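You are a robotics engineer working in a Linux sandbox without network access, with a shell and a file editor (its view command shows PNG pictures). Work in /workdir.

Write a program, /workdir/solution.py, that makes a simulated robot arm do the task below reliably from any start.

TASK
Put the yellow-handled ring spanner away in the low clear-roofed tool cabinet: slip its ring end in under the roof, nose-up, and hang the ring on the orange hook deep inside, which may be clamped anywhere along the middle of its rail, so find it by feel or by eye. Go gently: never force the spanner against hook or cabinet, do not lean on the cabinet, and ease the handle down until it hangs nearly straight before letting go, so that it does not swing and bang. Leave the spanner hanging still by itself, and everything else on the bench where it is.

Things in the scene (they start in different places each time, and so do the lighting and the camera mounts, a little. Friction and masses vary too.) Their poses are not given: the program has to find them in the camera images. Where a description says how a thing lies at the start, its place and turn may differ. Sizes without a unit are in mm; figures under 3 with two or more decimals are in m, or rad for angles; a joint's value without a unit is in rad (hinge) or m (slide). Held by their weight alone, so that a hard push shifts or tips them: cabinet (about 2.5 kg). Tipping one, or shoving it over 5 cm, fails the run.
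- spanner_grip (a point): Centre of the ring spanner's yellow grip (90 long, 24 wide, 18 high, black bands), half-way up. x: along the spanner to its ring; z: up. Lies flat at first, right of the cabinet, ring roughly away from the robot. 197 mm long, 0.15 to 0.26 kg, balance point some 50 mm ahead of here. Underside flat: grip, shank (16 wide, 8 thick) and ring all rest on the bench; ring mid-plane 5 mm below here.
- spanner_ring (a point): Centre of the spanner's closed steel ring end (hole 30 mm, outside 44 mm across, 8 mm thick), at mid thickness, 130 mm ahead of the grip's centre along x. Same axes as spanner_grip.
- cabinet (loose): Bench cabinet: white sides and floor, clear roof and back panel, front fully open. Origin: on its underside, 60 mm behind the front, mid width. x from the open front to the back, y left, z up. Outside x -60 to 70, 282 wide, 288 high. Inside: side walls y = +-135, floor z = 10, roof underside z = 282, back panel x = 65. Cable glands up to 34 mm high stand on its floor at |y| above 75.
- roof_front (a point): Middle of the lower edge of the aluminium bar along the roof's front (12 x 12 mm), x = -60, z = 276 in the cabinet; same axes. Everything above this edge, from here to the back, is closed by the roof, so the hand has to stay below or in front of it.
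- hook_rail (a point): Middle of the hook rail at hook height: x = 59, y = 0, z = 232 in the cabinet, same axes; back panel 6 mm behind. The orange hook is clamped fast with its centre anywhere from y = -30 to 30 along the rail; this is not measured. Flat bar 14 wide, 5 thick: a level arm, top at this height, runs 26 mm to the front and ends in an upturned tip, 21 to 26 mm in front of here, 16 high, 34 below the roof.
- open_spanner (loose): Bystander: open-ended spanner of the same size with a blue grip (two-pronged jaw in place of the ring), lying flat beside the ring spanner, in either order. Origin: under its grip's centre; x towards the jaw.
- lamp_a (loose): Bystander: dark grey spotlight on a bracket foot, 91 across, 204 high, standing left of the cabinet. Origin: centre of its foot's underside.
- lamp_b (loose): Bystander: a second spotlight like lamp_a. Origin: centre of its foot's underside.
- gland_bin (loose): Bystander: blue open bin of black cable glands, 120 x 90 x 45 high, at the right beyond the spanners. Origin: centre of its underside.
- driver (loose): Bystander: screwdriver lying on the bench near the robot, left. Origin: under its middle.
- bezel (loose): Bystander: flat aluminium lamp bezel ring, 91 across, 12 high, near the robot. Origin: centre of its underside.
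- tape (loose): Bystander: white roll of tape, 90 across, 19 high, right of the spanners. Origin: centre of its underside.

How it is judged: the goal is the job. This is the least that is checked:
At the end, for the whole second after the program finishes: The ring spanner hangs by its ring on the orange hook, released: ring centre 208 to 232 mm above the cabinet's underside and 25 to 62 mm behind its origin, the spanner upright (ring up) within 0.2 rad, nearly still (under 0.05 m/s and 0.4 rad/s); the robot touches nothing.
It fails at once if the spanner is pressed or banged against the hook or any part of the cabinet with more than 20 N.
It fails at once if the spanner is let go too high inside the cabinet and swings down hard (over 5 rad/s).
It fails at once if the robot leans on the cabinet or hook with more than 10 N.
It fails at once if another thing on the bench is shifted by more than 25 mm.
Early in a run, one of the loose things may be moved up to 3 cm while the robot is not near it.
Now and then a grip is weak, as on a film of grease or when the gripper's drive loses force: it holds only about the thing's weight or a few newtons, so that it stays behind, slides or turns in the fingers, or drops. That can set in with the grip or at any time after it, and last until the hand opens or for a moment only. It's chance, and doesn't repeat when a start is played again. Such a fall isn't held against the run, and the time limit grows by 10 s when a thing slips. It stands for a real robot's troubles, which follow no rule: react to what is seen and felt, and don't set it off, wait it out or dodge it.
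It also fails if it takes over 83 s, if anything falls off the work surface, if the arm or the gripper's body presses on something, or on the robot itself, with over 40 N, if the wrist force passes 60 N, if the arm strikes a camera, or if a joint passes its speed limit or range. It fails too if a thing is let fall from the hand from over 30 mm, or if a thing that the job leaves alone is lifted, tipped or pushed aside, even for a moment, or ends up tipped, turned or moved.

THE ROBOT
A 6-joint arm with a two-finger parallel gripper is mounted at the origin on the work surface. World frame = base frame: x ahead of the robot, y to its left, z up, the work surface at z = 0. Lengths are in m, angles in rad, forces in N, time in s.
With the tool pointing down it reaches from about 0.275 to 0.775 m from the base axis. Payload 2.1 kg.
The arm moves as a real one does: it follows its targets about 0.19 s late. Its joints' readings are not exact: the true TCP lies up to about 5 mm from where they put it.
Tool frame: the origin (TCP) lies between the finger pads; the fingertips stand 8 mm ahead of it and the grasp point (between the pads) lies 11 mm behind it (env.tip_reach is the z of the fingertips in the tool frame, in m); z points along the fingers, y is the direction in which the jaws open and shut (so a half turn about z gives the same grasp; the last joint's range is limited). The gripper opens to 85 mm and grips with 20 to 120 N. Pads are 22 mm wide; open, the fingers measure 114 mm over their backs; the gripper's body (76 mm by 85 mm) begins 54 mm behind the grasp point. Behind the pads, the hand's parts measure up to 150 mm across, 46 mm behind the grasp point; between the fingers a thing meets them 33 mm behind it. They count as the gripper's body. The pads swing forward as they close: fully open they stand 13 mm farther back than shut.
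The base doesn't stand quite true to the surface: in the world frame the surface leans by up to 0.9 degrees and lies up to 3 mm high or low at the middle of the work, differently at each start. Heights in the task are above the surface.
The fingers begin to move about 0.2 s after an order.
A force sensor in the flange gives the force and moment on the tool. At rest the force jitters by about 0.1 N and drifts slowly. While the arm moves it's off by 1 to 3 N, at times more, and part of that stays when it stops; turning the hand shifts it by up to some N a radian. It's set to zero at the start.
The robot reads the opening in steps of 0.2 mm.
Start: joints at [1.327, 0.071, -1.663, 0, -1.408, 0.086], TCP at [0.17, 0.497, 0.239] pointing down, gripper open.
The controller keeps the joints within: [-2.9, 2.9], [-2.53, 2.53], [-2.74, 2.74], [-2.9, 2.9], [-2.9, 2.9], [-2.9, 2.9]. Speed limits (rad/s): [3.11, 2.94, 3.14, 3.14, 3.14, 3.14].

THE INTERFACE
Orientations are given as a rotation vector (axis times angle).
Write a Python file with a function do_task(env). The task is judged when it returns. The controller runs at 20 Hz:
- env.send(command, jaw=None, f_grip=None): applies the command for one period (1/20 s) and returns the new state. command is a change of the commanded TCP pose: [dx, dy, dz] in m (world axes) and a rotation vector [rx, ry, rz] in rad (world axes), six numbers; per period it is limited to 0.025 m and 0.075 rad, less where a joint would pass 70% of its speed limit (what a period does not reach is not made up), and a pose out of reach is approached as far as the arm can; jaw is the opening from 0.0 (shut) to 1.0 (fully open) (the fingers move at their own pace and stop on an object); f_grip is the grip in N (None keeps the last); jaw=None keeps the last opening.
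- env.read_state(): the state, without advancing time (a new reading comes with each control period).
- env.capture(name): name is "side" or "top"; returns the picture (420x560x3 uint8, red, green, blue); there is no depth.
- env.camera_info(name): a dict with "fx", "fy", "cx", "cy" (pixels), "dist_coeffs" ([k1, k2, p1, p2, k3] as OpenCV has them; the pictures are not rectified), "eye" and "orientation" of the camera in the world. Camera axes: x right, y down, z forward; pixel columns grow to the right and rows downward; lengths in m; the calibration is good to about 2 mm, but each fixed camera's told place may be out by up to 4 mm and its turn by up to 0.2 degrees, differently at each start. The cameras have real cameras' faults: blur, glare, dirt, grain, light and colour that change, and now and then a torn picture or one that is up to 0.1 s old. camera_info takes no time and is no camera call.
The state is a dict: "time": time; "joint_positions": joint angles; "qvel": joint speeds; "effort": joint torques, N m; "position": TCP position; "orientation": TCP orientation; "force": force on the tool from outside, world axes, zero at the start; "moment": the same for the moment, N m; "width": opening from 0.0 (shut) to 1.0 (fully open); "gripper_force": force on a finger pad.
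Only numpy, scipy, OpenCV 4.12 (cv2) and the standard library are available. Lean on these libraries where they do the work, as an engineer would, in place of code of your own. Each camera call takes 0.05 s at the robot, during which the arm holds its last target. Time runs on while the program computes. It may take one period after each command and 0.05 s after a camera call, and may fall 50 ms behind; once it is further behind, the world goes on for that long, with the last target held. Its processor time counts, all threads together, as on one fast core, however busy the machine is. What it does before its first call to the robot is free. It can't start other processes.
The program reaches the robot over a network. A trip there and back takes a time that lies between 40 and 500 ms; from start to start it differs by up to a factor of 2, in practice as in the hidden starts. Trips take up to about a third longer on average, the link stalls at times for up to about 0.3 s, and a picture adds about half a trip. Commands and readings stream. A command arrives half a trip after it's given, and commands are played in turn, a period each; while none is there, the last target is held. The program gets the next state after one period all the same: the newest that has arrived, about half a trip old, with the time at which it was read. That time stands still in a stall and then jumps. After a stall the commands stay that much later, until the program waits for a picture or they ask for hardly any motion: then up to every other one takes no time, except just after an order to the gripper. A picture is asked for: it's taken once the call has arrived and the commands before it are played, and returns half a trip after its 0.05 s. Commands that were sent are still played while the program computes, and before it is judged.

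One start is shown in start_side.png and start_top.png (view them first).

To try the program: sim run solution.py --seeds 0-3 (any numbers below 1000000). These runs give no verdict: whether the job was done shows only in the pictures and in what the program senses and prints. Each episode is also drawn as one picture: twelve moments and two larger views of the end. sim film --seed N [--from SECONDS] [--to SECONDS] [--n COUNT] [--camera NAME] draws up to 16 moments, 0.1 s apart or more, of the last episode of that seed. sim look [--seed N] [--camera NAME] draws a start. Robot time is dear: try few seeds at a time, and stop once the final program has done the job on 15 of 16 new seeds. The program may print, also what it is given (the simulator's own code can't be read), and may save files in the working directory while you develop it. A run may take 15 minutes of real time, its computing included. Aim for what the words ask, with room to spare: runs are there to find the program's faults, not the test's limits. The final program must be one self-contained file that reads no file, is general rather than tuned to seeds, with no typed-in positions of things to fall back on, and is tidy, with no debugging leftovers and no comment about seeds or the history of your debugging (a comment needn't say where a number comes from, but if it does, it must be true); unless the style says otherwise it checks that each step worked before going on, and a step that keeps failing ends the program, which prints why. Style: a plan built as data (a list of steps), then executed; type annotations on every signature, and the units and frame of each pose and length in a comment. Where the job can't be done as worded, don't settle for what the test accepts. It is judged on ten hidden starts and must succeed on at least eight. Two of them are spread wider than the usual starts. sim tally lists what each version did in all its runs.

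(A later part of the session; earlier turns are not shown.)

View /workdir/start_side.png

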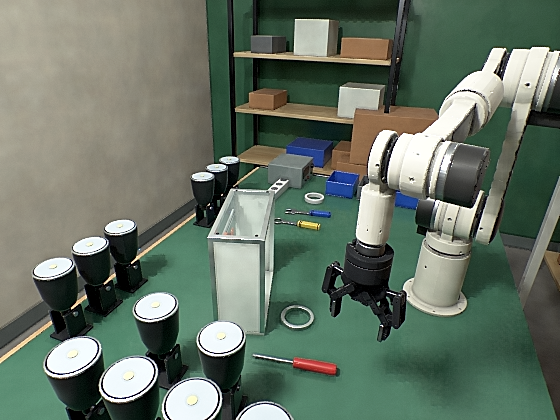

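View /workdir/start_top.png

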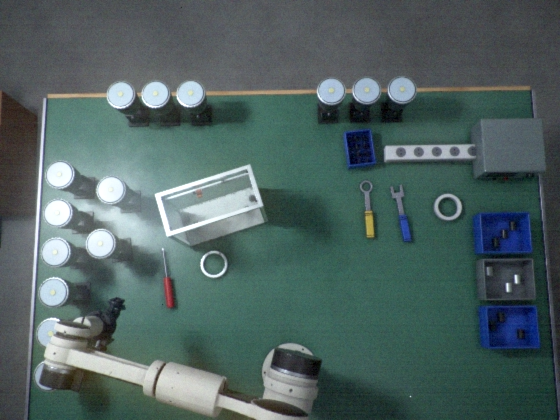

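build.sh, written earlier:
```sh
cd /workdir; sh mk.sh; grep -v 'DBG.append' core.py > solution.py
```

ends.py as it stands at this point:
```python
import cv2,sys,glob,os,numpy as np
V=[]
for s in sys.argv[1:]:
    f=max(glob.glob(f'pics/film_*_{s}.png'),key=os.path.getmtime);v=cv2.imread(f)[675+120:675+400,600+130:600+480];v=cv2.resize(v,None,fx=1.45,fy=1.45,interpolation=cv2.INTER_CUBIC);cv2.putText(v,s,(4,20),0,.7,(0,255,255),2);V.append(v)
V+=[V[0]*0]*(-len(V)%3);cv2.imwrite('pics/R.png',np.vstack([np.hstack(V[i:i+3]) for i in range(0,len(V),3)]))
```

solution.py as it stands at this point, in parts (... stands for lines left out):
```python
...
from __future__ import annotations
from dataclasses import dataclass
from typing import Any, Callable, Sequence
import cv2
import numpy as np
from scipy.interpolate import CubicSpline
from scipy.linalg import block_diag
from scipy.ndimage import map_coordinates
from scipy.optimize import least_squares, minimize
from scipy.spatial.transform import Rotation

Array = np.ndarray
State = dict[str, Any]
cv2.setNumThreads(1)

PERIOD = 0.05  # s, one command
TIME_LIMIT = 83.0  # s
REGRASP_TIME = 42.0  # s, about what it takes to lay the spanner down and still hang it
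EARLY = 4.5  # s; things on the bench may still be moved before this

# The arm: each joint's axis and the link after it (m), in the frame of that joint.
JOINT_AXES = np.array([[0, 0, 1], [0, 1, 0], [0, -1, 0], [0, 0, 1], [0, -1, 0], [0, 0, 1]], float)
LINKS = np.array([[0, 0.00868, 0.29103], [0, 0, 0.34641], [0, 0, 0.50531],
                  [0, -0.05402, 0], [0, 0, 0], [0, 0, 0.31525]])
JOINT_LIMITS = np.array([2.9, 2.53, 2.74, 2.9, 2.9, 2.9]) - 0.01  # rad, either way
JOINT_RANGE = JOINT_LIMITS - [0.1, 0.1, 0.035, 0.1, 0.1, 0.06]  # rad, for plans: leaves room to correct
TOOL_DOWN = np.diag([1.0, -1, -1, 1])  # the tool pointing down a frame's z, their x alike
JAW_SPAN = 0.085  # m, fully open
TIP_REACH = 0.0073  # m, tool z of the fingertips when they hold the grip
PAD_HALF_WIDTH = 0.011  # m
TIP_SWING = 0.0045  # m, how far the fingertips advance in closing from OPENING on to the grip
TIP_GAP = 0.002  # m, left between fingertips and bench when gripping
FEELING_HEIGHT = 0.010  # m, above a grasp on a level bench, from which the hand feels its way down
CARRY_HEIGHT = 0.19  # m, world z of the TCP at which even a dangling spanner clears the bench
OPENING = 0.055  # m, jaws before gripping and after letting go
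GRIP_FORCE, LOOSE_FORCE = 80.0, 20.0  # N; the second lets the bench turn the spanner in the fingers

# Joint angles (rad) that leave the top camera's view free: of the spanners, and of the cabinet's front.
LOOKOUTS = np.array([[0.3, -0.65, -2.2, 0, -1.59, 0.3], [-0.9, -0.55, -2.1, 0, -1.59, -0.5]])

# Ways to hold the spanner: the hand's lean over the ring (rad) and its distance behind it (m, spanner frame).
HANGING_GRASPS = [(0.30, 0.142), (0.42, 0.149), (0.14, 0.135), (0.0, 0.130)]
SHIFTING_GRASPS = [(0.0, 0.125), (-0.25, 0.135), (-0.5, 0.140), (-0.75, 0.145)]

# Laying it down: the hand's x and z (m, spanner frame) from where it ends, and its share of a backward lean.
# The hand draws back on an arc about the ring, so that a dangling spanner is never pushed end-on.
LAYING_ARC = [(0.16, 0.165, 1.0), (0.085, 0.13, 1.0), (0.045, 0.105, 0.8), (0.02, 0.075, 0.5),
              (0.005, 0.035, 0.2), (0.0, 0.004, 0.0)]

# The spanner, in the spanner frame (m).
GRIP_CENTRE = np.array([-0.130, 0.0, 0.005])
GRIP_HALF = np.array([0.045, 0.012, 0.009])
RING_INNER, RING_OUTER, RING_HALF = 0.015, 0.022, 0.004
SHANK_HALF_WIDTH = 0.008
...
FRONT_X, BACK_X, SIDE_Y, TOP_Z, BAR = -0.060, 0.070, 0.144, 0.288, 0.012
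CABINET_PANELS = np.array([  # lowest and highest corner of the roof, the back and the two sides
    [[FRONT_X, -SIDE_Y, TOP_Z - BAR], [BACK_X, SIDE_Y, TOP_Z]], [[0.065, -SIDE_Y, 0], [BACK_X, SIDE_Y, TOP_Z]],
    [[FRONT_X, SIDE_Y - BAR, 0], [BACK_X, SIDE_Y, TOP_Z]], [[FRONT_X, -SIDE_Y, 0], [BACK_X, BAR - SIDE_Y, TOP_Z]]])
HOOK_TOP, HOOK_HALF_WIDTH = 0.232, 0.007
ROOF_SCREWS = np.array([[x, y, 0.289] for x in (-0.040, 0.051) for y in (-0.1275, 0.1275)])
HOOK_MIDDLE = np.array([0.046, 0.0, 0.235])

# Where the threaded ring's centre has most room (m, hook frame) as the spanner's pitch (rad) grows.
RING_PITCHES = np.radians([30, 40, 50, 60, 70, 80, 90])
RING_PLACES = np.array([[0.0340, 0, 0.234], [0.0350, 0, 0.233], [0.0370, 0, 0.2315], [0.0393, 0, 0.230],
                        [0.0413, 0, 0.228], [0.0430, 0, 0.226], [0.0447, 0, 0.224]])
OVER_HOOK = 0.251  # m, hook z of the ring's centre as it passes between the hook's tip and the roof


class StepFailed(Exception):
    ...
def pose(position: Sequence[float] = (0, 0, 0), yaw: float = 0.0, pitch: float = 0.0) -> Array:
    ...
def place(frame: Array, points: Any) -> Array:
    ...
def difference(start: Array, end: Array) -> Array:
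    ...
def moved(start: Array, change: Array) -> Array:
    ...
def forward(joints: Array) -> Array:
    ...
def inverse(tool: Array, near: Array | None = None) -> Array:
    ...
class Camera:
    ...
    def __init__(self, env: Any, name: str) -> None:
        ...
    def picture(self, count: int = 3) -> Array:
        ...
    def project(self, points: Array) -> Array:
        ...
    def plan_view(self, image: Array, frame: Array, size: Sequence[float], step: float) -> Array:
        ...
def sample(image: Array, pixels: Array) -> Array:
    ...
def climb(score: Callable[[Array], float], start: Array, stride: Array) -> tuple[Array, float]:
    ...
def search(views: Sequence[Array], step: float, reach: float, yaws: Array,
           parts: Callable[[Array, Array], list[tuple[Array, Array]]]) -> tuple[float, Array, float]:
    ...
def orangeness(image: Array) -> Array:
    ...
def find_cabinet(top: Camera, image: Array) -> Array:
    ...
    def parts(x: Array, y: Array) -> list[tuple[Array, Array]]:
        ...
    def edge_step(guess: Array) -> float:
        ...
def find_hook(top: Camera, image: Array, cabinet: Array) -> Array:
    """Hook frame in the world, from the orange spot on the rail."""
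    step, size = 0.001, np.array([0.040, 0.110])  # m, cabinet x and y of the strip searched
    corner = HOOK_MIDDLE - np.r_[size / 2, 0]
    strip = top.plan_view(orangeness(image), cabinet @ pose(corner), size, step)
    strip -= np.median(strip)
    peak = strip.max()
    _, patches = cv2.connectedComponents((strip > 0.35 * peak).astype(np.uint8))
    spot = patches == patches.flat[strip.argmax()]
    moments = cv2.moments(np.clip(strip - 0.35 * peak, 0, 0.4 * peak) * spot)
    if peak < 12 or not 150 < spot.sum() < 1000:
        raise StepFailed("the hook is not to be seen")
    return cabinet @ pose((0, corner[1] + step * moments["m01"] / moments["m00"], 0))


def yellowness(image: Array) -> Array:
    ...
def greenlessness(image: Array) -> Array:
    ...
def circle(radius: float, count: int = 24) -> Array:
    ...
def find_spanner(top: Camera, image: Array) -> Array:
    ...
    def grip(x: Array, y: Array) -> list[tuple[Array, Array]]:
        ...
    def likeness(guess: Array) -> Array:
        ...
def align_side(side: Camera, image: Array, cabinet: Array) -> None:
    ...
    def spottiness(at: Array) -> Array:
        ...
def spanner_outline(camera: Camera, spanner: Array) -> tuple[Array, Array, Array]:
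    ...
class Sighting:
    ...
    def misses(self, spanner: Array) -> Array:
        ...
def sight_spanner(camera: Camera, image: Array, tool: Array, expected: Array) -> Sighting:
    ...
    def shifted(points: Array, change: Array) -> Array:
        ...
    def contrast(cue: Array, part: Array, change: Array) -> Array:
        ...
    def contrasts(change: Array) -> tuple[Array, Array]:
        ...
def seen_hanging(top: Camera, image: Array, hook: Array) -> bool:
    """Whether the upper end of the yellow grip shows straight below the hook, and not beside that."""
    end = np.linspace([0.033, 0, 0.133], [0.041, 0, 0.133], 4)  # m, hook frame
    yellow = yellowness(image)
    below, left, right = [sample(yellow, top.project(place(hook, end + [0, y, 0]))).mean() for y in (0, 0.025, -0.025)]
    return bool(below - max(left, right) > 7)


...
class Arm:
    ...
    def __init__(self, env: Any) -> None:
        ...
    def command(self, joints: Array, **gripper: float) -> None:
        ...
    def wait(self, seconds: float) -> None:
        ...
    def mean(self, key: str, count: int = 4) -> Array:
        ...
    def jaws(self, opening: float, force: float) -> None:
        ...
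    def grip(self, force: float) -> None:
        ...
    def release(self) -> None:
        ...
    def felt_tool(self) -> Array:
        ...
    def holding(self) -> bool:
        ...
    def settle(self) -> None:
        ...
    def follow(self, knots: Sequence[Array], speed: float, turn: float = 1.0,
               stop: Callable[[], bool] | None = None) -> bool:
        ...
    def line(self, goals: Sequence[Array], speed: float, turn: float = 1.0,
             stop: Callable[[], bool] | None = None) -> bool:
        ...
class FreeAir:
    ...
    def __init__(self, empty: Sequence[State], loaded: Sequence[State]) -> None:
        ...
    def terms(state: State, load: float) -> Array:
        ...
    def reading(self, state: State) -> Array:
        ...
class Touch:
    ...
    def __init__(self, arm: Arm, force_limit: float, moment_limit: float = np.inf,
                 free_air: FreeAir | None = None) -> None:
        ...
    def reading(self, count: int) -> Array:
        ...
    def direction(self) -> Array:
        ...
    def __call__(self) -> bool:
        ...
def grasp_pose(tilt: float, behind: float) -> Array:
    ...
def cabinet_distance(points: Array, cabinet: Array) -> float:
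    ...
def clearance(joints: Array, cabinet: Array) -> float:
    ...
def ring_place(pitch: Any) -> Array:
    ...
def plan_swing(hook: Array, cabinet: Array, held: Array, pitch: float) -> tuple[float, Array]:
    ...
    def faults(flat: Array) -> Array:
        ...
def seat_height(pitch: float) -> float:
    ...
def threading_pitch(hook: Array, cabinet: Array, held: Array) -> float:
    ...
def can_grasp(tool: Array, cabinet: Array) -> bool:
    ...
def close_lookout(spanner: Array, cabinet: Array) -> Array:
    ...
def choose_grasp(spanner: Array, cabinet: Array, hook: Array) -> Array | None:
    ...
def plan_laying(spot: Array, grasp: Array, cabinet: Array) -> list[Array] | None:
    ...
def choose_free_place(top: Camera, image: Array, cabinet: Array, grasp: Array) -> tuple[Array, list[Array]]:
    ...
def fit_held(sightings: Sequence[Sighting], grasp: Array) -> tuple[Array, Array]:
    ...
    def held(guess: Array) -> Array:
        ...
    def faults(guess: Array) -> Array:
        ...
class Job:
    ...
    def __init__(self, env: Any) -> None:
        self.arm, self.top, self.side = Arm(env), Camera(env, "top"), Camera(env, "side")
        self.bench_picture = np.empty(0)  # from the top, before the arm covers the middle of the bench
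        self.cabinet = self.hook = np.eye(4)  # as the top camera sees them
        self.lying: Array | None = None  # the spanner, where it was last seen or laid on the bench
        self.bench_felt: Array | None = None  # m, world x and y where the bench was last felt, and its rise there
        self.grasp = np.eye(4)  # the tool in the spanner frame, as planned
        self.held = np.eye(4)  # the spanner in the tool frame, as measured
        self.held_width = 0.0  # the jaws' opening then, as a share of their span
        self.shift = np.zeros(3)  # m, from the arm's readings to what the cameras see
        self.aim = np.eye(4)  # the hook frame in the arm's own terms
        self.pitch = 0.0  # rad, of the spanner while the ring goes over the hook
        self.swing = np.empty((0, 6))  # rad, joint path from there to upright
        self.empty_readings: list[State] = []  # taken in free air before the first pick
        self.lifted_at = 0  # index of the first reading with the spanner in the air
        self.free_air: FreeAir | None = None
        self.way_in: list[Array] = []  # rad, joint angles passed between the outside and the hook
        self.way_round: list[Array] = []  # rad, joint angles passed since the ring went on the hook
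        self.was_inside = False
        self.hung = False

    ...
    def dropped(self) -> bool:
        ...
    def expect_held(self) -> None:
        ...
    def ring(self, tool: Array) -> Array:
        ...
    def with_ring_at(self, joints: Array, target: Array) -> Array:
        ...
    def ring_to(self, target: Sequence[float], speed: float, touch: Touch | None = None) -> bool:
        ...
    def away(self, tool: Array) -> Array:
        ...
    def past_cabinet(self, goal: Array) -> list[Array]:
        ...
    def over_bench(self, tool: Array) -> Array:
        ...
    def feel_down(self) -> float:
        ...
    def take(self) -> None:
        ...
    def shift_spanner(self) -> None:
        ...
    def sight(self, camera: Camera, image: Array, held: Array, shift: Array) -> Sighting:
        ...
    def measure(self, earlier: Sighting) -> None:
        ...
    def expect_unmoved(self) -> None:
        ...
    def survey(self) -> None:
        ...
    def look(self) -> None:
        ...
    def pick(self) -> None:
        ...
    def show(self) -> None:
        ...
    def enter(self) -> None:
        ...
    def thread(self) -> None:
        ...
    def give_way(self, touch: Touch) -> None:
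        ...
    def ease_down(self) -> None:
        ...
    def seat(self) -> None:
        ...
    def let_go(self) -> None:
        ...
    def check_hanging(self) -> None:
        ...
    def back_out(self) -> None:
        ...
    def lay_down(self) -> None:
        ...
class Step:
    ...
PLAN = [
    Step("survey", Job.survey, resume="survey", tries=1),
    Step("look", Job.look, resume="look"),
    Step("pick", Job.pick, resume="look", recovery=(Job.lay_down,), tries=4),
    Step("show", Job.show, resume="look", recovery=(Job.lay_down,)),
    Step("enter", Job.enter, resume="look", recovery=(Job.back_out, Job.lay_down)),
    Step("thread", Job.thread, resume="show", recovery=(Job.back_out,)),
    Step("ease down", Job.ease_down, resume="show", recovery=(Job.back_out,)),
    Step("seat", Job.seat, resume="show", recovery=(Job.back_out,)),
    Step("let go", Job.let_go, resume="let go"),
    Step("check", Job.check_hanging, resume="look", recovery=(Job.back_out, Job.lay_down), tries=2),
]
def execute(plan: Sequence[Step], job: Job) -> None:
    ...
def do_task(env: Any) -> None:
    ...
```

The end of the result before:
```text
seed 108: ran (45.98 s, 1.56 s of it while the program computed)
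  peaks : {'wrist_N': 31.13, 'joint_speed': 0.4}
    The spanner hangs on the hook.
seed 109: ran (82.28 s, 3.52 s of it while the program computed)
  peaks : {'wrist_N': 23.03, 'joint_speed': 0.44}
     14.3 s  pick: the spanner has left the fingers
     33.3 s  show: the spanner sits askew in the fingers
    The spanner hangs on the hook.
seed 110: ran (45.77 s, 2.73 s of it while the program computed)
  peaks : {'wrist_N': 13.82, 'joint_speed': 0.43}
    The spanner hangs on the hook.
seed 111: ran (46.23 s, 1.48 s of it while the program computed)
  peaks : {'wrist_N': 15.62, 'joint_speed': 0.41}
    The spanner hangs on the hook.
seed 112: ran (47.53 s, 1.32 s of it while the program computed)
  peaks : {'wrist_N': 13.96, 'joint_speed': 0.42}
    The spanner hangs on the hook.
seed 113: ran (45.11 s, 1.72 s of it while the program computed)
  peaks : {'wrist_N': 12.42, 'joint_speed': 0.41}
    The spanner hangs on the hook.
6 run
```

```bash
cd /workdir && cat > ends.py <<'E'
import cv2,sys,glob,os,numpy as np
V=[]
for s in sys.argv[1:]:
    f=max(glob.glob(f'pics/film_*_{s}.png'),key=os.path.getmtime);v=cv2.imread(f)[675+75:675+275,130:360];v=cv2.resize(v,None,fx=1.7,fy=1.7,interpolation=cv2.INTER_CUBIC);cv2.putText(v,s,(4,20),0,.7,(0,255,255),2);V.append(v)
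V+=[V[0]*0]*(-len(V)%4);cv2.imwrite('pics/R.png',np.vstack([np.hstack(V[i:i+4]) for i in range(0,len(V),4)]))
E
python3 ends.py $(seq 100 113); sim film --seed 109 --from 12 --to 60 --n 16 --camera side
```

View /workdir/pics/R.png

View /workdir/pics/part_9_109.png

```text
picture: /workdir/pics/part_9_109.png
```

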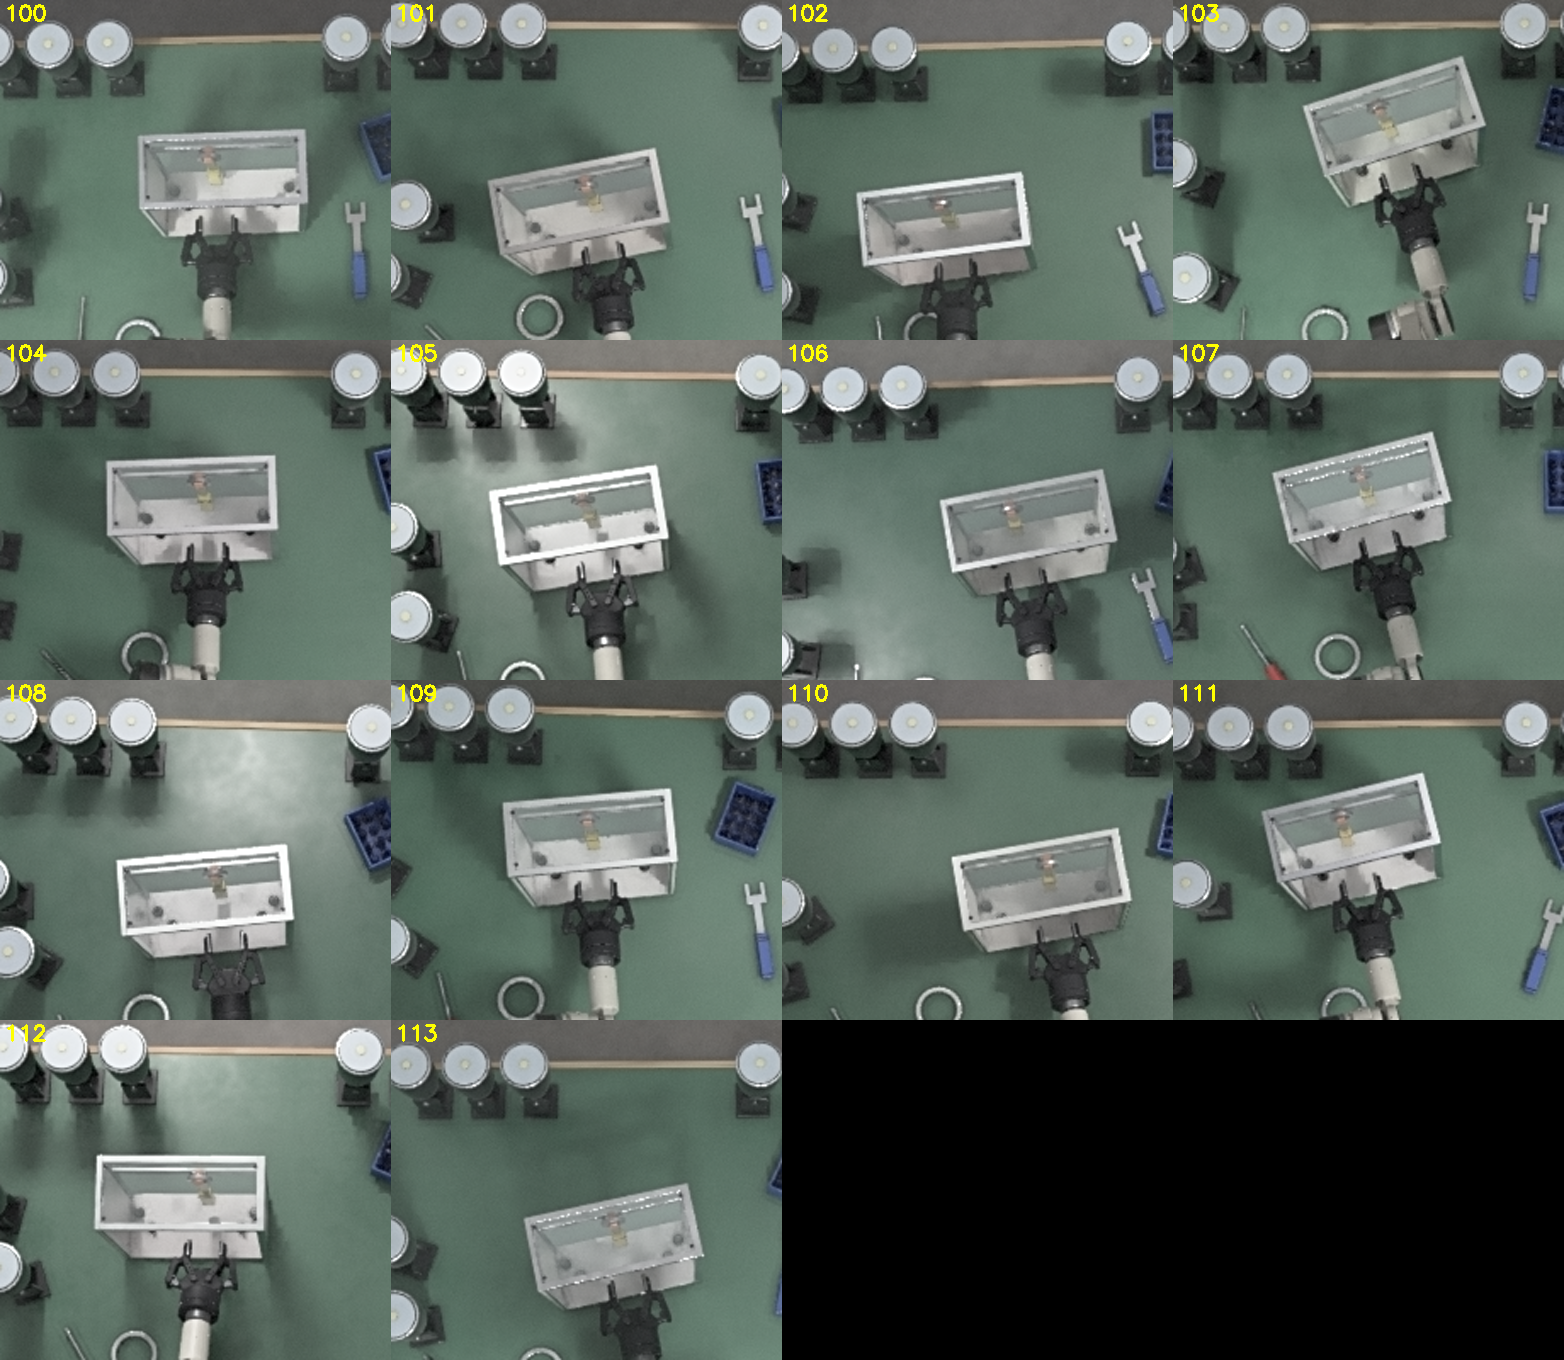

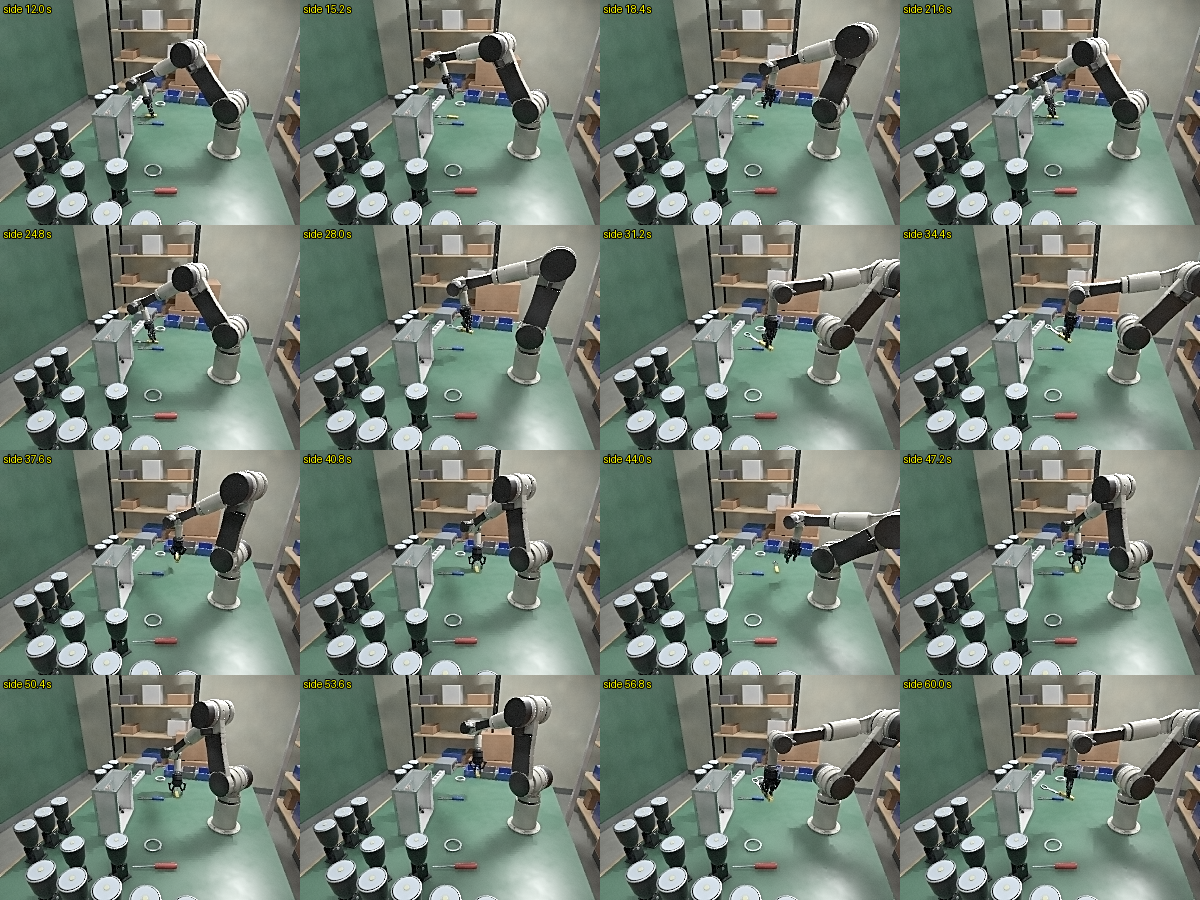

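```bash
cd /workdir && grep -nE '[0-9]\.[0-9]' solution.py | grep -v '#' | sed -n '1,200p'
```

```text
34:LINKS = np.array([[0, 0.00868, 0.29103], [0, 0, 0.34641], [0, 0, 0.50531],
35:                  [0, -0.05402, 0], [0, 0, 0], [0, 0, 0.31525]])
50:LOOKOUTS = np.array([[0.3, -0.65, -2.2, 0, -1.59, 0.3], [-0.9, -0.55, -2.1, 0, -1.59, -0.5]])
53:HANGING_GRASPS = [(0.30, 0.142), (0.42, 0.149), (0.14, 0.135), (0.0, 0.130)]
54:SHIFTING_GRASPS = [(0.0, 0.125), (-0.25, 0.135), (-0.5, 0.140), (-0.75, 0.145)]
58:LAYING_ARC = [(0.16, 0.165, 1.0), (0.085, 0.13, 1.0), (0.045, 0.105, 0.8), (0.02, 0.075, 0.5),
59:              (0.005, 0.035, 0.2), (0.0, 0.004, 0.0)]
62:GRIP_CENTRE = np.array([-0.130, 0.0, 0.005])
63:GRIP_HALF = np.array([0.045, 0.012, 0.009])
64:RING_INNER, RING_OUTER, RING_HALF = 0.015, 0.022, 0.004
65:SHANK_HALF_WIDTH = 0.008
68:FRONT_X, BACK_X, SIDE_Y, TOP_Z, BAR = -0.060, 0.070, 0.144, 0.288, 0.012
70:    [[FRONT_X, -SIDE_Y, TOP_Z - BAR], [BACK_X, SIDE_Y, TOP_Z]], [[0.065, -SIDE_Y, 0], [BACK_X, SIDE_Y, TOP_Z]],
72:HOOK_TOP, HOOK_HALF_WIDTH = 0.232, 0.007
73:ROOF_SCREWS = np.array([[x, y, 0.289] for x in (-0.040, 0.051) for y in (-0.1275, 0.1275)])
74:HOOK_MIDDLE = np.array([0.046, 0.0, 0.235])
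78:RING_PLACES = np.array([[0.0340, 0, 0.234], [0.0350, 0, 0.233], [0.0370, 0, 0.2315], [0.0393, 0, 0.230],
79:                        [0.0413, 0, 0.228], [0.0430, 0, 0.226], [0.0447, 0, 0.224]])
89:def pose(position: Sequence[float] = (0, 0, 0), yaw: float = 0.0, pitch: float = 0.0) -> Array:
134:        near = np.array([bearing, 0.0, -2.0, 0.0, -1.2, twist])
185:                            "xatol": 0.03, "fatol": np.inf})
211:    return cv2.GaussianBlur(image @ np.float32([1, -0.5, -0.5]), (0, 0), 0.7)
222:        rail = (np.abs(x - HOOK_MIDDLE[0]) < 0.012) & wide
223:        return bars + [(rail & (np.abs(y) < 0.045), rail & (np.abs(y) > 0.045))]
230:    contrast, centre, yaw = search([pale] * 3 + [0.12 * orange], step, 0.17, np.radians(np.arange(-27, 50, 3)), parts)
231:    if contrast < 0.08:
235:    rim = np.array([[BACK_X, y, TOP_Z] for y in np.linspace(-0.13, 0.13, 40)]
236:                   + [[x, side * SIDE_Y, TOP_Z] for side in (1, -1) for x in np.linspace(-0.05, 0.06, 20)])
237:    outward = 0.003 * np.repeat([[1, 0, 0], [0, 1, 0], [0, -1, 0]], [40, 20, 20], axis=0)
238:    smooth = cv2.GaussianBlur(image[..., 0], (0, 0), 0.5)
246:    (x, y, yaw), _ = climb(edge_step, rough, np.array([0.002, 0.002, 0.02]))
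257:    _, patches = cv2.connectedComponents((strip > 0.35 * peak).astype(np.uint8))
259:    moments = cv2.moments(np.clip(strip - 0.35 * peak, 0, 0.4 * peak) * spot)
288:        return [(half & (across < 1), half & (across > 1.3) & (across < 2.3))
289:                for half in (np.abs(x - end) < 0.02 for end in (-0.022, 0.022))]
292:    view = top.plan_view(yellowness(image), pose(corner), (0.74, 1.25), step)
293:    contrast, centre, heading = search([view] * 2, step, 0.052, np.radians(np.arange(-90, 90, 7.5)), grip)
298:    shank = np.c_[np.linspace(-0.075, -0.028, 8), np.zeros(8), np.zeros(8)]
299:    handle = GRIP_CENTRE + np.linspace([-0.03, 0, 0], [0.03, 0, 0], 4)
300:    ring, sideways = circle(1.0, 16)[np.r_[0:7, 10:16]], np.array([0, 1.0, 0])
301:    pairs = [(0.0185 * ring, 0.009 * ring), (0.0185 * ring, 0.028 * ring)]
302:    pairs += [(line + side * (half - 0.004) * sideways, line + side * (half + 0.004) * sideways)
314:        return np.tanh((inner - outer) / 0.3).mean(axis=-1)
316:    slides = np.mgrid[-0.015:0.016:0.005, -0.003:0.004:0.003].reshape(2, -1).T @ pose(yaw=heading)[:2, :2].T
317:    yaws = heading + np.add.outer([0, -np.pi], np.linspace(-0.2, 0.2, 11)).ravel()
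319:    (x, y, yaw), score = climb(likeness, trials[likeness(trials).argmax()], np.array([0.002, 0.002, 0.015]))
320:    if score < 0.1:
337:    likelihood = np.exp(-0.5 * np.sum((shifts / [6, 4]) ** 2, axis=1))
341:    weights = np.minimum(spottiness(found), 0.5)
342:    if np.sum(weights > 0.04) < 2:
356:    ring = ring[ring[:, 0] > -0.016]
357:    shank = np.linspace([-0.080, 0, 0], [-0.028, 0, 0], 8)
358:    grip = GRIP_CENTRE + np.linspace([-0.042, 0, 0], [0.042, 0, 0], 14)
360:    up = np.array([0, 0, 1.0])
364:    centre, *ends = camera.project(place(spanner, [middles, middles + 0.001 * np.cross(up, across),
368:    half = np.linalg.norm([np.sum(sideways * normal, 1), np.sum(upward * normal, 1)], 1.4, axis=0)[:, None]
397:    yellow /= max(30.0, np.percentile(yellow[row - 20:row + 20, column - 20:column + 20], 97))
407:        return np.tanh(sample(cue, at - 0.8 * normals[part]) - sample(cue, at + 0.8 * normals[part])).mean(axis=-1)
411:        return contrast(grey / 0.2, ~on_grip, change), contrast(yellow, on_grip, change)
413:    span = np.arange(-7, 7.1)
414:    trials = np.stack(np.meshgrid(span, span, np.linspace(-0.1, 0.1, 5)), -1).reshape(-1, 3)
416:                      np.array([0.4, 0.4, 0.015]))
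424:    below, left, right = [sample(yellow, top.project(place(hook, end + [0, y, 0]))).mean() for y in (0, 0.025, -0.025)]
460:        self.jaws(0.0, force)
461:        for _ in range(round(2.5 / PERIOD)):
464:            if now["width"] < 0.5 and before["width"] - now["width"] < 0.005 and now["time"] > before["time"]:
470:        for _ in range(round(2.5 / PERIOD)):
471:            if self.states[-1]["width"] * JAW_SPAN > 0.04:
482:        return 0.012 < self.states[-1]["width"] * JAW_SPAN < 0.030
486:        self.wait(0.3)
492:            if lag < 0.0013 and creep < 0.0004 and recent[-1]["time"] > recent[0]["time"] + 0.1:
497:    def follow(self, knots: Sequence[Array], speed: float, turn: float = 1.0,
527:    def line(self, goals: Sequence[Array], speed: float, turn: float = 1.0,
533:            count = 1 + int(np.linalg.norm(change[:3]) / 0.05 + np.linalg.norm(change[3:]) / 0.3)
545:        samples = [(state, load) for states, load in ((empty, 0.0), (loaded, 1.0)) for state in states
546:                   if np.abs(state["qvel"]).max() < 0.7]
560:        return (self.terms(state, 1.0) @ self.weights).reshape(2, 3)
608:    hand = [circle(0.043, 12) - [0, 0, back] for back in np.arange(0.065, 0.19, 0.03)]
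609:    fingers = [[0, side * y, -back] for side in (1, -1) for y, back in ((0.045, 0), (0.06, 0.03), (0.075, 0.057))]
610:    motor = [circle(0.047, 12)[:, [0, 2, 1]] - [0, out, LINKS[-1, 2]] for out in np.linspace(0, 0.123, 5)]
628:    yaw_weight = np.r_[3.0, np.full(6, 1.3), 1.8]
629:    roll_weight = np.r_[1.5, np.full(6, 0.7), 8.0]
638:                     0.15 * np.diff(path, axis=0).ravel(), 0.4 * np.diff(path, 2, axis=0).ravel(),
643:        path = np.tile([np.arctan2(hook[1, 3], hook[0, 3]), -0.2, -2.3, 0, -0.6, 0], (len(pitches), 1))
644:        path[:, 3] = side * np.linspace(0.4, 2.4, len(pitches))
647:            path[:, 4] = np.linspace(-0.7, 0.7, len(pitches))
665:        if clearance(inverse(over @ np.linalg.inv(held)), cabinet) > 0.012:
673:        inverse(moved(tool, np.array([0, 0, 0.1])))
674:        return clearance(inverse(tool), cabinet) > 0.022
684:        bearing -= 0.6
685:    for reach in np.linspace(max(radius - 0.16, 0.30), 0.30, 3):
686:        joints = inverse(pose(yaw=bearing) @ pose((reach, 0, 0.14), pitch=0.2) @ TOOL_DOWN)
687:        if clearance(joints, cabinet) > 0.05:
700:            if cost < 0.08 or len(options) == 2:
712:    spanner_reach = tools[0][:3, 3] + np.linspace(0, 0.17, 4)[:, None] * along
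713:    if cabinet_distance(spanner_reach, cabinet) < 0.04:
719:    return path if all(clearance(joints, cabinet) > 0.022 for joints in path) else None
724:    shades = cv2.GaussianBlur(np.log(image + 20), (0, 0), 1.0)
727:    spots = [pose(yaw=bearing) @ pose((radius, 0, RING_HALF), turn) @ pose((0.14, 0, 0))
728:             for radius in (0.29, 0.33, 0.37, 0.43) for bearing in np.arange(-0.9, 0.3, 0.1)
729:             for turn in (0, -0.6, 0.6)]
749:                  / ([0.25, 0.25, 0.4] if seen.camera.name == "top" else [1.0, 0.35, 0.35]) for seen in sightings]
813:        room = max(np.hypot(*tool[:2, 3]) - 0.21, 0)
814:        back = self.cabinet[:3, 0] * np.clip(-0.28 - depth, -room, 0)
820:        count = 1 + int(abs(goal[0] - start[0]) / 0.35)
825:        if self.bench_felt is not None and np.linalg.norm(self.bench_felt[:2] - tool[:2, 3]) < 0.08:
831:        self.arm.wait(0.4)
832:        lowest = moved(self.arm.tool, np.array([0, 0, -0.035]))
833:        if not self.arm.line([lowest], 0.004, stop=Touch(self.arm, 3.0)):
840:        start, bump = self.over_bench(tool), Touch(arm, 9.0)
841:        way = [inverse(moved(start, np.array([0, 0, height]))) for height in (0.085, 0.055, 0.035, 0.015, 0)]
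842:        if min(clearance(joints, self.cabinet) for joints in np.linspace(arm.joints, way[0], 8)) < 0.04:
844:            way = [inverse(moved(behind, share * difference(behind, above))) for share in (0, 0.35, 0.7)] + way
845:        arm.follow(way, 0.25, 1.3)
846:        arm.wait(0.3)
851:        if rise > 0.015:
855:        arm.line([tool], 0.08)
856:        arm.wait(0.1)
861:        arm.line([moved(tool, np.array([0, 0, CARRY_HEIGHT - tool[2, 3]]))], 0.2, stop=self.dropped)
890:        if above.steel < 0.12 or beside.grip < 0.1:
910:        way = [inverse(moved(self.arm.tool, np.array([-0.01, -0.06, 0.07])), self.arm.joints), LOOKOUTS[0]]
918:        self.arm.follow(way, 0.45, 1.2)
927:            if np.abs(lookout - self.arm.joints).max() > 0.2:
928:                self.arm.follow([lookout], 0.45, 1.3)
929:                self.arm.wait(0.1)
942:            if np.abs(now - before).max() < 0.003:
967:        straight = inverse(self.hook @ pose((depth, 0, 0.25), pitch=0.38) @ self.grasp)
968:        twisted = straight + [0, 0, 0, 0, 0, 0.9]
969:        way = [] if np.abs(arm.joints - straight).max() < 0.1 else self.past_cabinet(twisted)
970:        arm.follow([*way, twisted], 0.3, 1.3, stop=self.dropped)
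973:        if seen_twisted.steel < 0.12:
975:        arm.follow([straight], 0.3, 1.3)
983:        if (droop > 0.05 or yaw > 0.07) and arm.states[-1]["time"] < TIME_LIMIT - REGRASP_TIME:
997:        arm.line([moved(threading, self.aim[:3, :3] @ (short - self.ring(threading)))], 0.11, stop=self.dropped)
999:        arm.wait(0.5)
1007:        arm.wait(0.2)
1009:            touch = Touch(arm, 3.5, 0.09)
1014:            if contact[2] < seat + 0.007:
1018:            self.ring_to(contact, 0.05)
1019:            arm.wait(0.15)
1021:            self.ring_to((contact[0] - 0.002, contact[1], OVER_HOOK), 0.03)
1024:            if contact[0] < depth - 0.004:
1025:                self.aim = self.aim @ pose((0, 0, 0.003))
1027:                push = push / np.linalg.norm(push) if np.linalg.norm(push) > 0.6 else np.array([1.0, 0])
1028:                self.aim = self.aim @ pose((*(0.0025 * push), 0))
1033:        self.arm.wait(0.3)
1035:        self.aim = moved(self.aim, 0.002 * touch.direction())
1036:        self.arm.follow([self.with_ring_at(self.arm.joints, target)], 0.03)
1037:        self.arm.wait(0.55)
1042:        arm.follow([self.with_ring_at(self.swing[0], ring_place(self.pitch))], 0.03)
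1043:        arm.wait(0.7)
1045:        touch, passed = Touch(arm, 2.4, 0.2, self.free_air), 1
1048:            if not arm.follow(knots[passed:], 0.04, 0.6, stop=lambda: touch() or self.dropped()):
1052:            passed = int(np.clip(np.searchsorted(pitches, pitch + 0.03), 1, len(knots) - 1))
1057:            elif np.allclose(arm.joints, knots[-1], atol=0.01):
1064:        touch = Touch(arm, 3.0, 0.2)
1066:            lowest = self.with_ring_at(arm.joints, np.array([depth, 0, seat - 0.015]))
1067:            if not arm.follow([lowest], 0.0027, stop=touch):
1070:            if touch.direction()[2] > 0.75:
1075:        arm.follow([self.with_ring_at(arm.joints, self.ring(arm.tool) + [0, 0, 0.0005])], 0.02)
1076:        arm.wait(0.2)
1088:        arm.follow(knots[1:], 0.07, 0.6)
1089:        arm.wait(0.3)
1105:        arm.follow(self.way_round[::-1], 0.06, 0.8)
1106:        if arm.holding() and self.ring(arm.tool)[0] > 0.01:
1107:            for height in OVER_HOOK + np.array([0, 0.006, 0.012, 0.018]):
1108:                arm.wait(0.5)
1109:                touch = Touch(arm, 3.0)
1110:                self.ring_to((*self.ring(arm.tool)[:2], height), 0.015, touch)
1111:                if not self.ring_to((0.012, *self.ring(arm.tool)[1:]), 0.012, touch):
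1113:                self.ring_to(self.ring(arm.felt_tool()) + [0.002, 0, 0], 0.04)
1116:        arm.follow([arm.joints + (self.way_in[0] - arm.joints) / 2, self.way_in[0]], 0.12)
1125:            arm.follow([*self.past_cabinet(beside), beside, path[0]], 0.35, 1.3)
1126:            arm.jaws(0.0, LOOSE_FORCE)
1127:            arm.follow(path[1:], 0.11, 0.9)
1130:                arm.line([moved(self.lying @ self.grasp, np.array([0, 0, self.bench_felt[2] + 0.002]))], 0.05)
1132:        if arm.tool[2, 3] < 0.08:
1133:            arm.line([moved(arm.tool, np.array([0, 0, 0.1 - arm.tool[2, 3]]))], 0.25)
1135:            arm.follow([self.away(arm.tool)], 0.35, 1.3)
1172:            print(f"{job.arm.states[-1]['time']:5.1f} s  {step.name}: done")
1175:            print(f"{job.arm.states[-1]['time']:5.1f} s  {step.name}: {failure}")
```

```bash
cd /workdir && cp solution.py prev_solution.py && python3 - <<'E'
import ast
L=open('solution.py').read().split('\n')
C={222:'m, cabinet frame',236:'m, cabinet frame',237:'m, cabinet frame',289:'m, along the grip',292:'m, world x and y',
316:'m, world',356:'m, spanner frame',357:'m, spanner frame',358:'m, spanner frame',413:'px',471:'m',482:'m',492:'m, m, s',546:'rad/s',
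608:'m, tool frame',665:'m',674:'m',673:'m, world',685:'m, from the base axis',686:'m, world z',687:'m',712:'m, world',713:'m',719:'m',728:'m, rad; from the base',
813:'m, left towards the base axis',814:'m, cabinet x',825:'m',832:'m, world',842:'m',851:'m, over a level bench at world z = 0',
927:'rad',942:'m',967:'m, hook frame',968:'rad',1014:'m, hook frame',1021:'m, hook frame',1025:'m, hook frame',1028:'m, hook frame',1035:'m, world',1066:'m, hook frame',
1075:'m, hook frame',1106:'m, hook frame',1107:'m, hook frame',1113:'m, hook frame',1130:'m, world',1132:'m, world'}
B={609:"Fingers and wrist motor, likewise in the tool frame (m); the motor does not turn with the last joint.",
841:"Come straight down over the grip (heights in m, world), from in front if the cabinet is in the way.",
910:"Rise (m, world) clear of the lamps first. If something is not seen yet, `look` searches for it."}
for n,c in C.items():
    L[n-1]+='  # '+c
    if len(L[n-1])>120: print('long',n,len(L[n-1]),L[n-1])
for n in sorted(B,reverse=True):
    ind=L[n-1][:len(L[n-1])-len(L[n-1].lstrip())];L.insert(n-1,ind+'# '+B[n])
s='\n'.join(L)
assert ast.dump(ast.parse(s))==ast.dump(ast.parse(open('prev_solution.py').read()))
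s=s.replace('REGRASP_TIME = 42.0','REGRASP_TIME = 50.0')
open('solution.py','w').write(s)
E
awk 'length>120{print FNR": "length": "$0}' solution.py; sed -n 1,82p solution.py
```

```text
long 236 127                    + [[x, side * SIDE_Y, TOP_Z] for side in (1, -1) for x in np.linspace(-0.05, 0.06, 20)])  # m, cabinet frame
long 1130 122                 arm.line([moved(self.lying @ self.grasp, np.array([0, 0, self.bench_felt[2] + 0.002]))], 0.05)  # m, world
236: 127:                    + [[x, side * SIDE_Y, TOP_Z] for side in (1, -1) for x in np.linspace(-0.05, 0.06, 20)])  # m, cabinet frame
1133: 122:                 arm.line([moved(self.lying @ self.grasp, np.array([0, 0, self.bench_felt[2] + 0.002]))], 0.05)  # m, world
"""Hang the yellow-handled ring spanner on the hook inside the tool cabinet.

Units are m, rad, N and s throughout. A pose is a 4x4 matrix; it is in the world frame unless noted. Frames:
  world    the robot's base frame, z up
  tool     origin at the TCP, z along the fingers, y along the jaws' travel
  spanner  origin at the ring's centre, x from the grip to the ring, z out of its upper face
  cabinet  origin on its underside, x from the open front to the back, z up
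  hook     the cabinet frame, slid along its y to the middle of the hook
"""
from __future__ import annotations

from dataclasses import dataclass
from typing import Any, Callable, Sequence

import cv2
import numpy as np
from scipy.interpolate import CubicSpline
from scipy.linalg import block_diag
from scipy.ndimage import map_coordinates
from scipy.optimize import least_squares, minimize
from scipy.spatial.transform import Rotation

Array = np.ndarray
State = dict[str, Any]
cv2.setNumThreads(1)

PERIOD = 0.05  # s, one command
TIME_LIMIT = 83.0  # s
REGRASP_TIME = 50.0  # s, about what it takes to lay the spanner down and still hang it
EARLY = 4.5  # s; things on the bench may still be moved before this

# The arm: each joint's axis and the link after it (m), in the frame of that joint.
JOINT_AXES = np.array([[0, 0, 1], [0, 1, 0], [0, -1, 0], [0, 0, 1], [0, -1, 0], [0, 0, 1]], float)
LINKS = np.array([[0, 0.00868, 0.29103], [0, 0, 0.34641], [0, 0, 0.50531],
                  [0, -0.05402, 0], [0, 0, 0], [0, 0, 0.31525]])
JOINT_LIMITS = np.array([2.9, 2.53, 2.74, 2.9, 2.9, 2.9]) - 0.01  # rad, either way
JOINT_RANGE = JOINT_LIMITS - [0.1, 0.1, 0.035, 0.1, 0.1, 0.06]  # rad, for plans: leaves room to correct
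TOOL_DOWN = np.diag([1.0, -1, -1, 1])  # the tool pointing down a frame's z, their x alike
JAW_SPAN = 0.085  # m, fully open
TIP_REACH = 0.0073  # m, tool z of the fingertips when they hold the grip
PAD_HALF_WIDTH = 0.011  # m
TIP_SWING = 0.0045  # m, how far the fingertips advance in closing from OPENING on to the grip
TIP_GAP = 0.002  # m, left between fingertips and bench when gripping
FEELING_HEIGHT = 0.010  # m, above a grasp on a level bench, from which the hand feels its way down
CARRY_HEIGHT = 0.19  # m, world z of the TCP at which even a dangling spanner clears the bench
OPENING = 0.055  # m, jaws before gripping and after letting go
GRIP_FORCE, LOOSE_FORCE = 80.0, 20.0  # N; the second lets the bench turn the spanner in the fingers

# Joint angles (rad) that leave the top camera's view free: of the spanners, and of the cabinet's front.
LOOKOUTS = np.array([[0.3, -0.65, -2.2, 0, -1.59, 0.3], [-0.9, -0.55, -2.1, 0, -1.59, -0.5]])

# Ways to hold the spanner: the hand's lean over the ring (rad) and its distance behind it (m, spanner frame).
HANGING_GRASPS = [(0.30, 0.142), (0.42, 0.149), (0.14, 0.135), (0.0, 0.130)]
SHIFTING_GRASPS = [(0.0, 0.125), (-0.25, 0.135), (-0.5, 0.140), (-0.75, 0.145)]

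# Laying it down: the hand's x and z (m, spanner frame) from where it ends, and its share of a backward lean.
# The hand draws back on an arc about the ring, so that a dangling spanner is never pushed end-on.
LAYING_ARC = [(0.16, 0.165, 1.0), (0.085, 0.13, 1.0), (0.045, 0.105, 0.8), (0.02, 0.075, 0.5),
              (0.005, 0.035, 0.2), (0.0, 0.004, 0.0)]

# The spanner, in the spanner frame (m).
GRIP_CENTRE = np.array([-0.130, 0.0, 0.005])
GRIP_HALF = np.array([0.045, 0.012, 0.009])
RING_INNER, RING_OUTER, RING_HALF = 0.015, 0.022, 0.004
SHANK_HALF_WIDTH = 0.008

# The cabinet, in the cabinet frame (m).
FRONT_X, BACK_X, SIDE_Y, TOP_Z, BAR = -0.060, 0.070, 0.144, 0.288, 0.012
CABINET_PANELS = np.array([  # lowest and highest corner of the roof, the back and the two sides
    [[FRONT_X, -SIDE_Y, TOP_Z - BAR], [BACK_X, SIDE_Y, TOP_Z]], [[0.065, -SIDE_Y, 0], [BACK_X, SIDE_Y, TOP_Z]],
    [[FRONT_X, SIDE_Y - BAR, 0], [BACK_X, SIDE_Y, TOP_Z]], [[FRONT_X, -SIDE_Y, 0], [BACK_X, BAR - SIDE_Y, TOP_Z]]])
HOOK_TOP, HOOK_HALF_WIDTH = 0.232, 0.007
ROOF_SCREWS = np.array([[x, y, 0.289] for x in (-0.040, 0.051) for y in (-0.1275, 0.1275)])
HOOK_MIDDLE = np.array([0.046, 0.0, 0.235])

# Where the threaded ring's centre has most room (m, hook frame) as the spanner's pitch (rad) grows.
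RING_PITCHES = np.radians([30, 40, 50, 60, 70, 80, 90])
RING_PLACES = np.array([[0.0340, 0, 0.234], [0.0350, 0, 0.233], [0.0370, 0, 0.2315], [0.0393, 0, 0.230],
                        [0.0413, 0, 0.228], [0.0430, 0, 0.226], [0.0447, 0, 0.224]])
OVER_HOOK = 0.251  # m, hook z of the ring's centre as it passes between the hook's tip and the roof
```

```bash
cd /workdir && python3 - <<'E'
s=open('solution.py').read()
s=s.replace("for x in np.linspace(-0.05, 0.06, 20)])  # m, cabinet frame","for x in np.linspace(-0.05, 0.06, 20)])")
s=s.replace("for y in np.linspace(-0.13, 0.13, 40)]\n","for y in np.linspace(-0.13, 0.13, 40)]  # m, cabinet frame\n")
s=s.replace("""                arm.line([moved(self.lying @ self.grasp, np.array([0, 0, self.bench_felt[2] + 0.002]))], 0.05)  # m, world""","""                eased = np.array([0, 0, self.bench_felt[2] + 0.002])  # m, world
                arm.line([moved(self.lying @ self.grasp, eased)], 0.05)""")
open('solution.py','w').write(s)
E
awk 'length>120' solution.py; grep -n -i -e DBG -e seed -e 'open(' solution.py; rm build.sh; sim run solution.py --seeds 200-205 | grep -v -e ': done$' -e printed -e drawn | sed 's/(forces.*limit)//'
```

```text
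seed 200: ran (46.18 s, 0.86 s of it while the program computed)
  peaks : {'wrist_N': 12.67, 'joint_speed': 0.41}
    The spanner hangs on the hook.
seed 201: ran (47.83 s, 1.74 s of it while the program computed)
  peaks : {'wrist_N': 14.5, 'joint_speed': 0.4}
    The spanner hangs on the hook.
seed 202: ran (46.88 s, 1.08 s of it while the program computed)
  peaks : {'wrist_N': 17.39, 'joint_speed': 0.39}
    The spanner hangs on the hook.
seed 203: ran (46.05 s, 1.1 s of it while the program computed)
  peaks : {'wrist_N': 10.16, 'joint_speed': 0.41}
    The spanner hangs on the hook.
seed 204: ran (72.61 s, 1.45 s of it while the program computed)
  peaks : {'wrist_N': 14.95, 'joint_speed': 0.42}
     44.6 s  check: the spanner is not seen hanging on the hook
     58.5 s  look: the yellow grip is not to be seen on the bench
     64.5 s  look: the yellow grip is not to be seen on the bench
     70.5 s  look: the yellow grip is not to be seen on the bench
    Stopped: 'look' failed 3 times: the yellow grip is not to be seen on the bench
seed 205: ran (46.43 s, 0.99 s of it while the program computed)
  peaks : {'wrist_N': 15.53, 'joint_speed': 0.4}
    The spanner hangs on the hook.
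6 run
```

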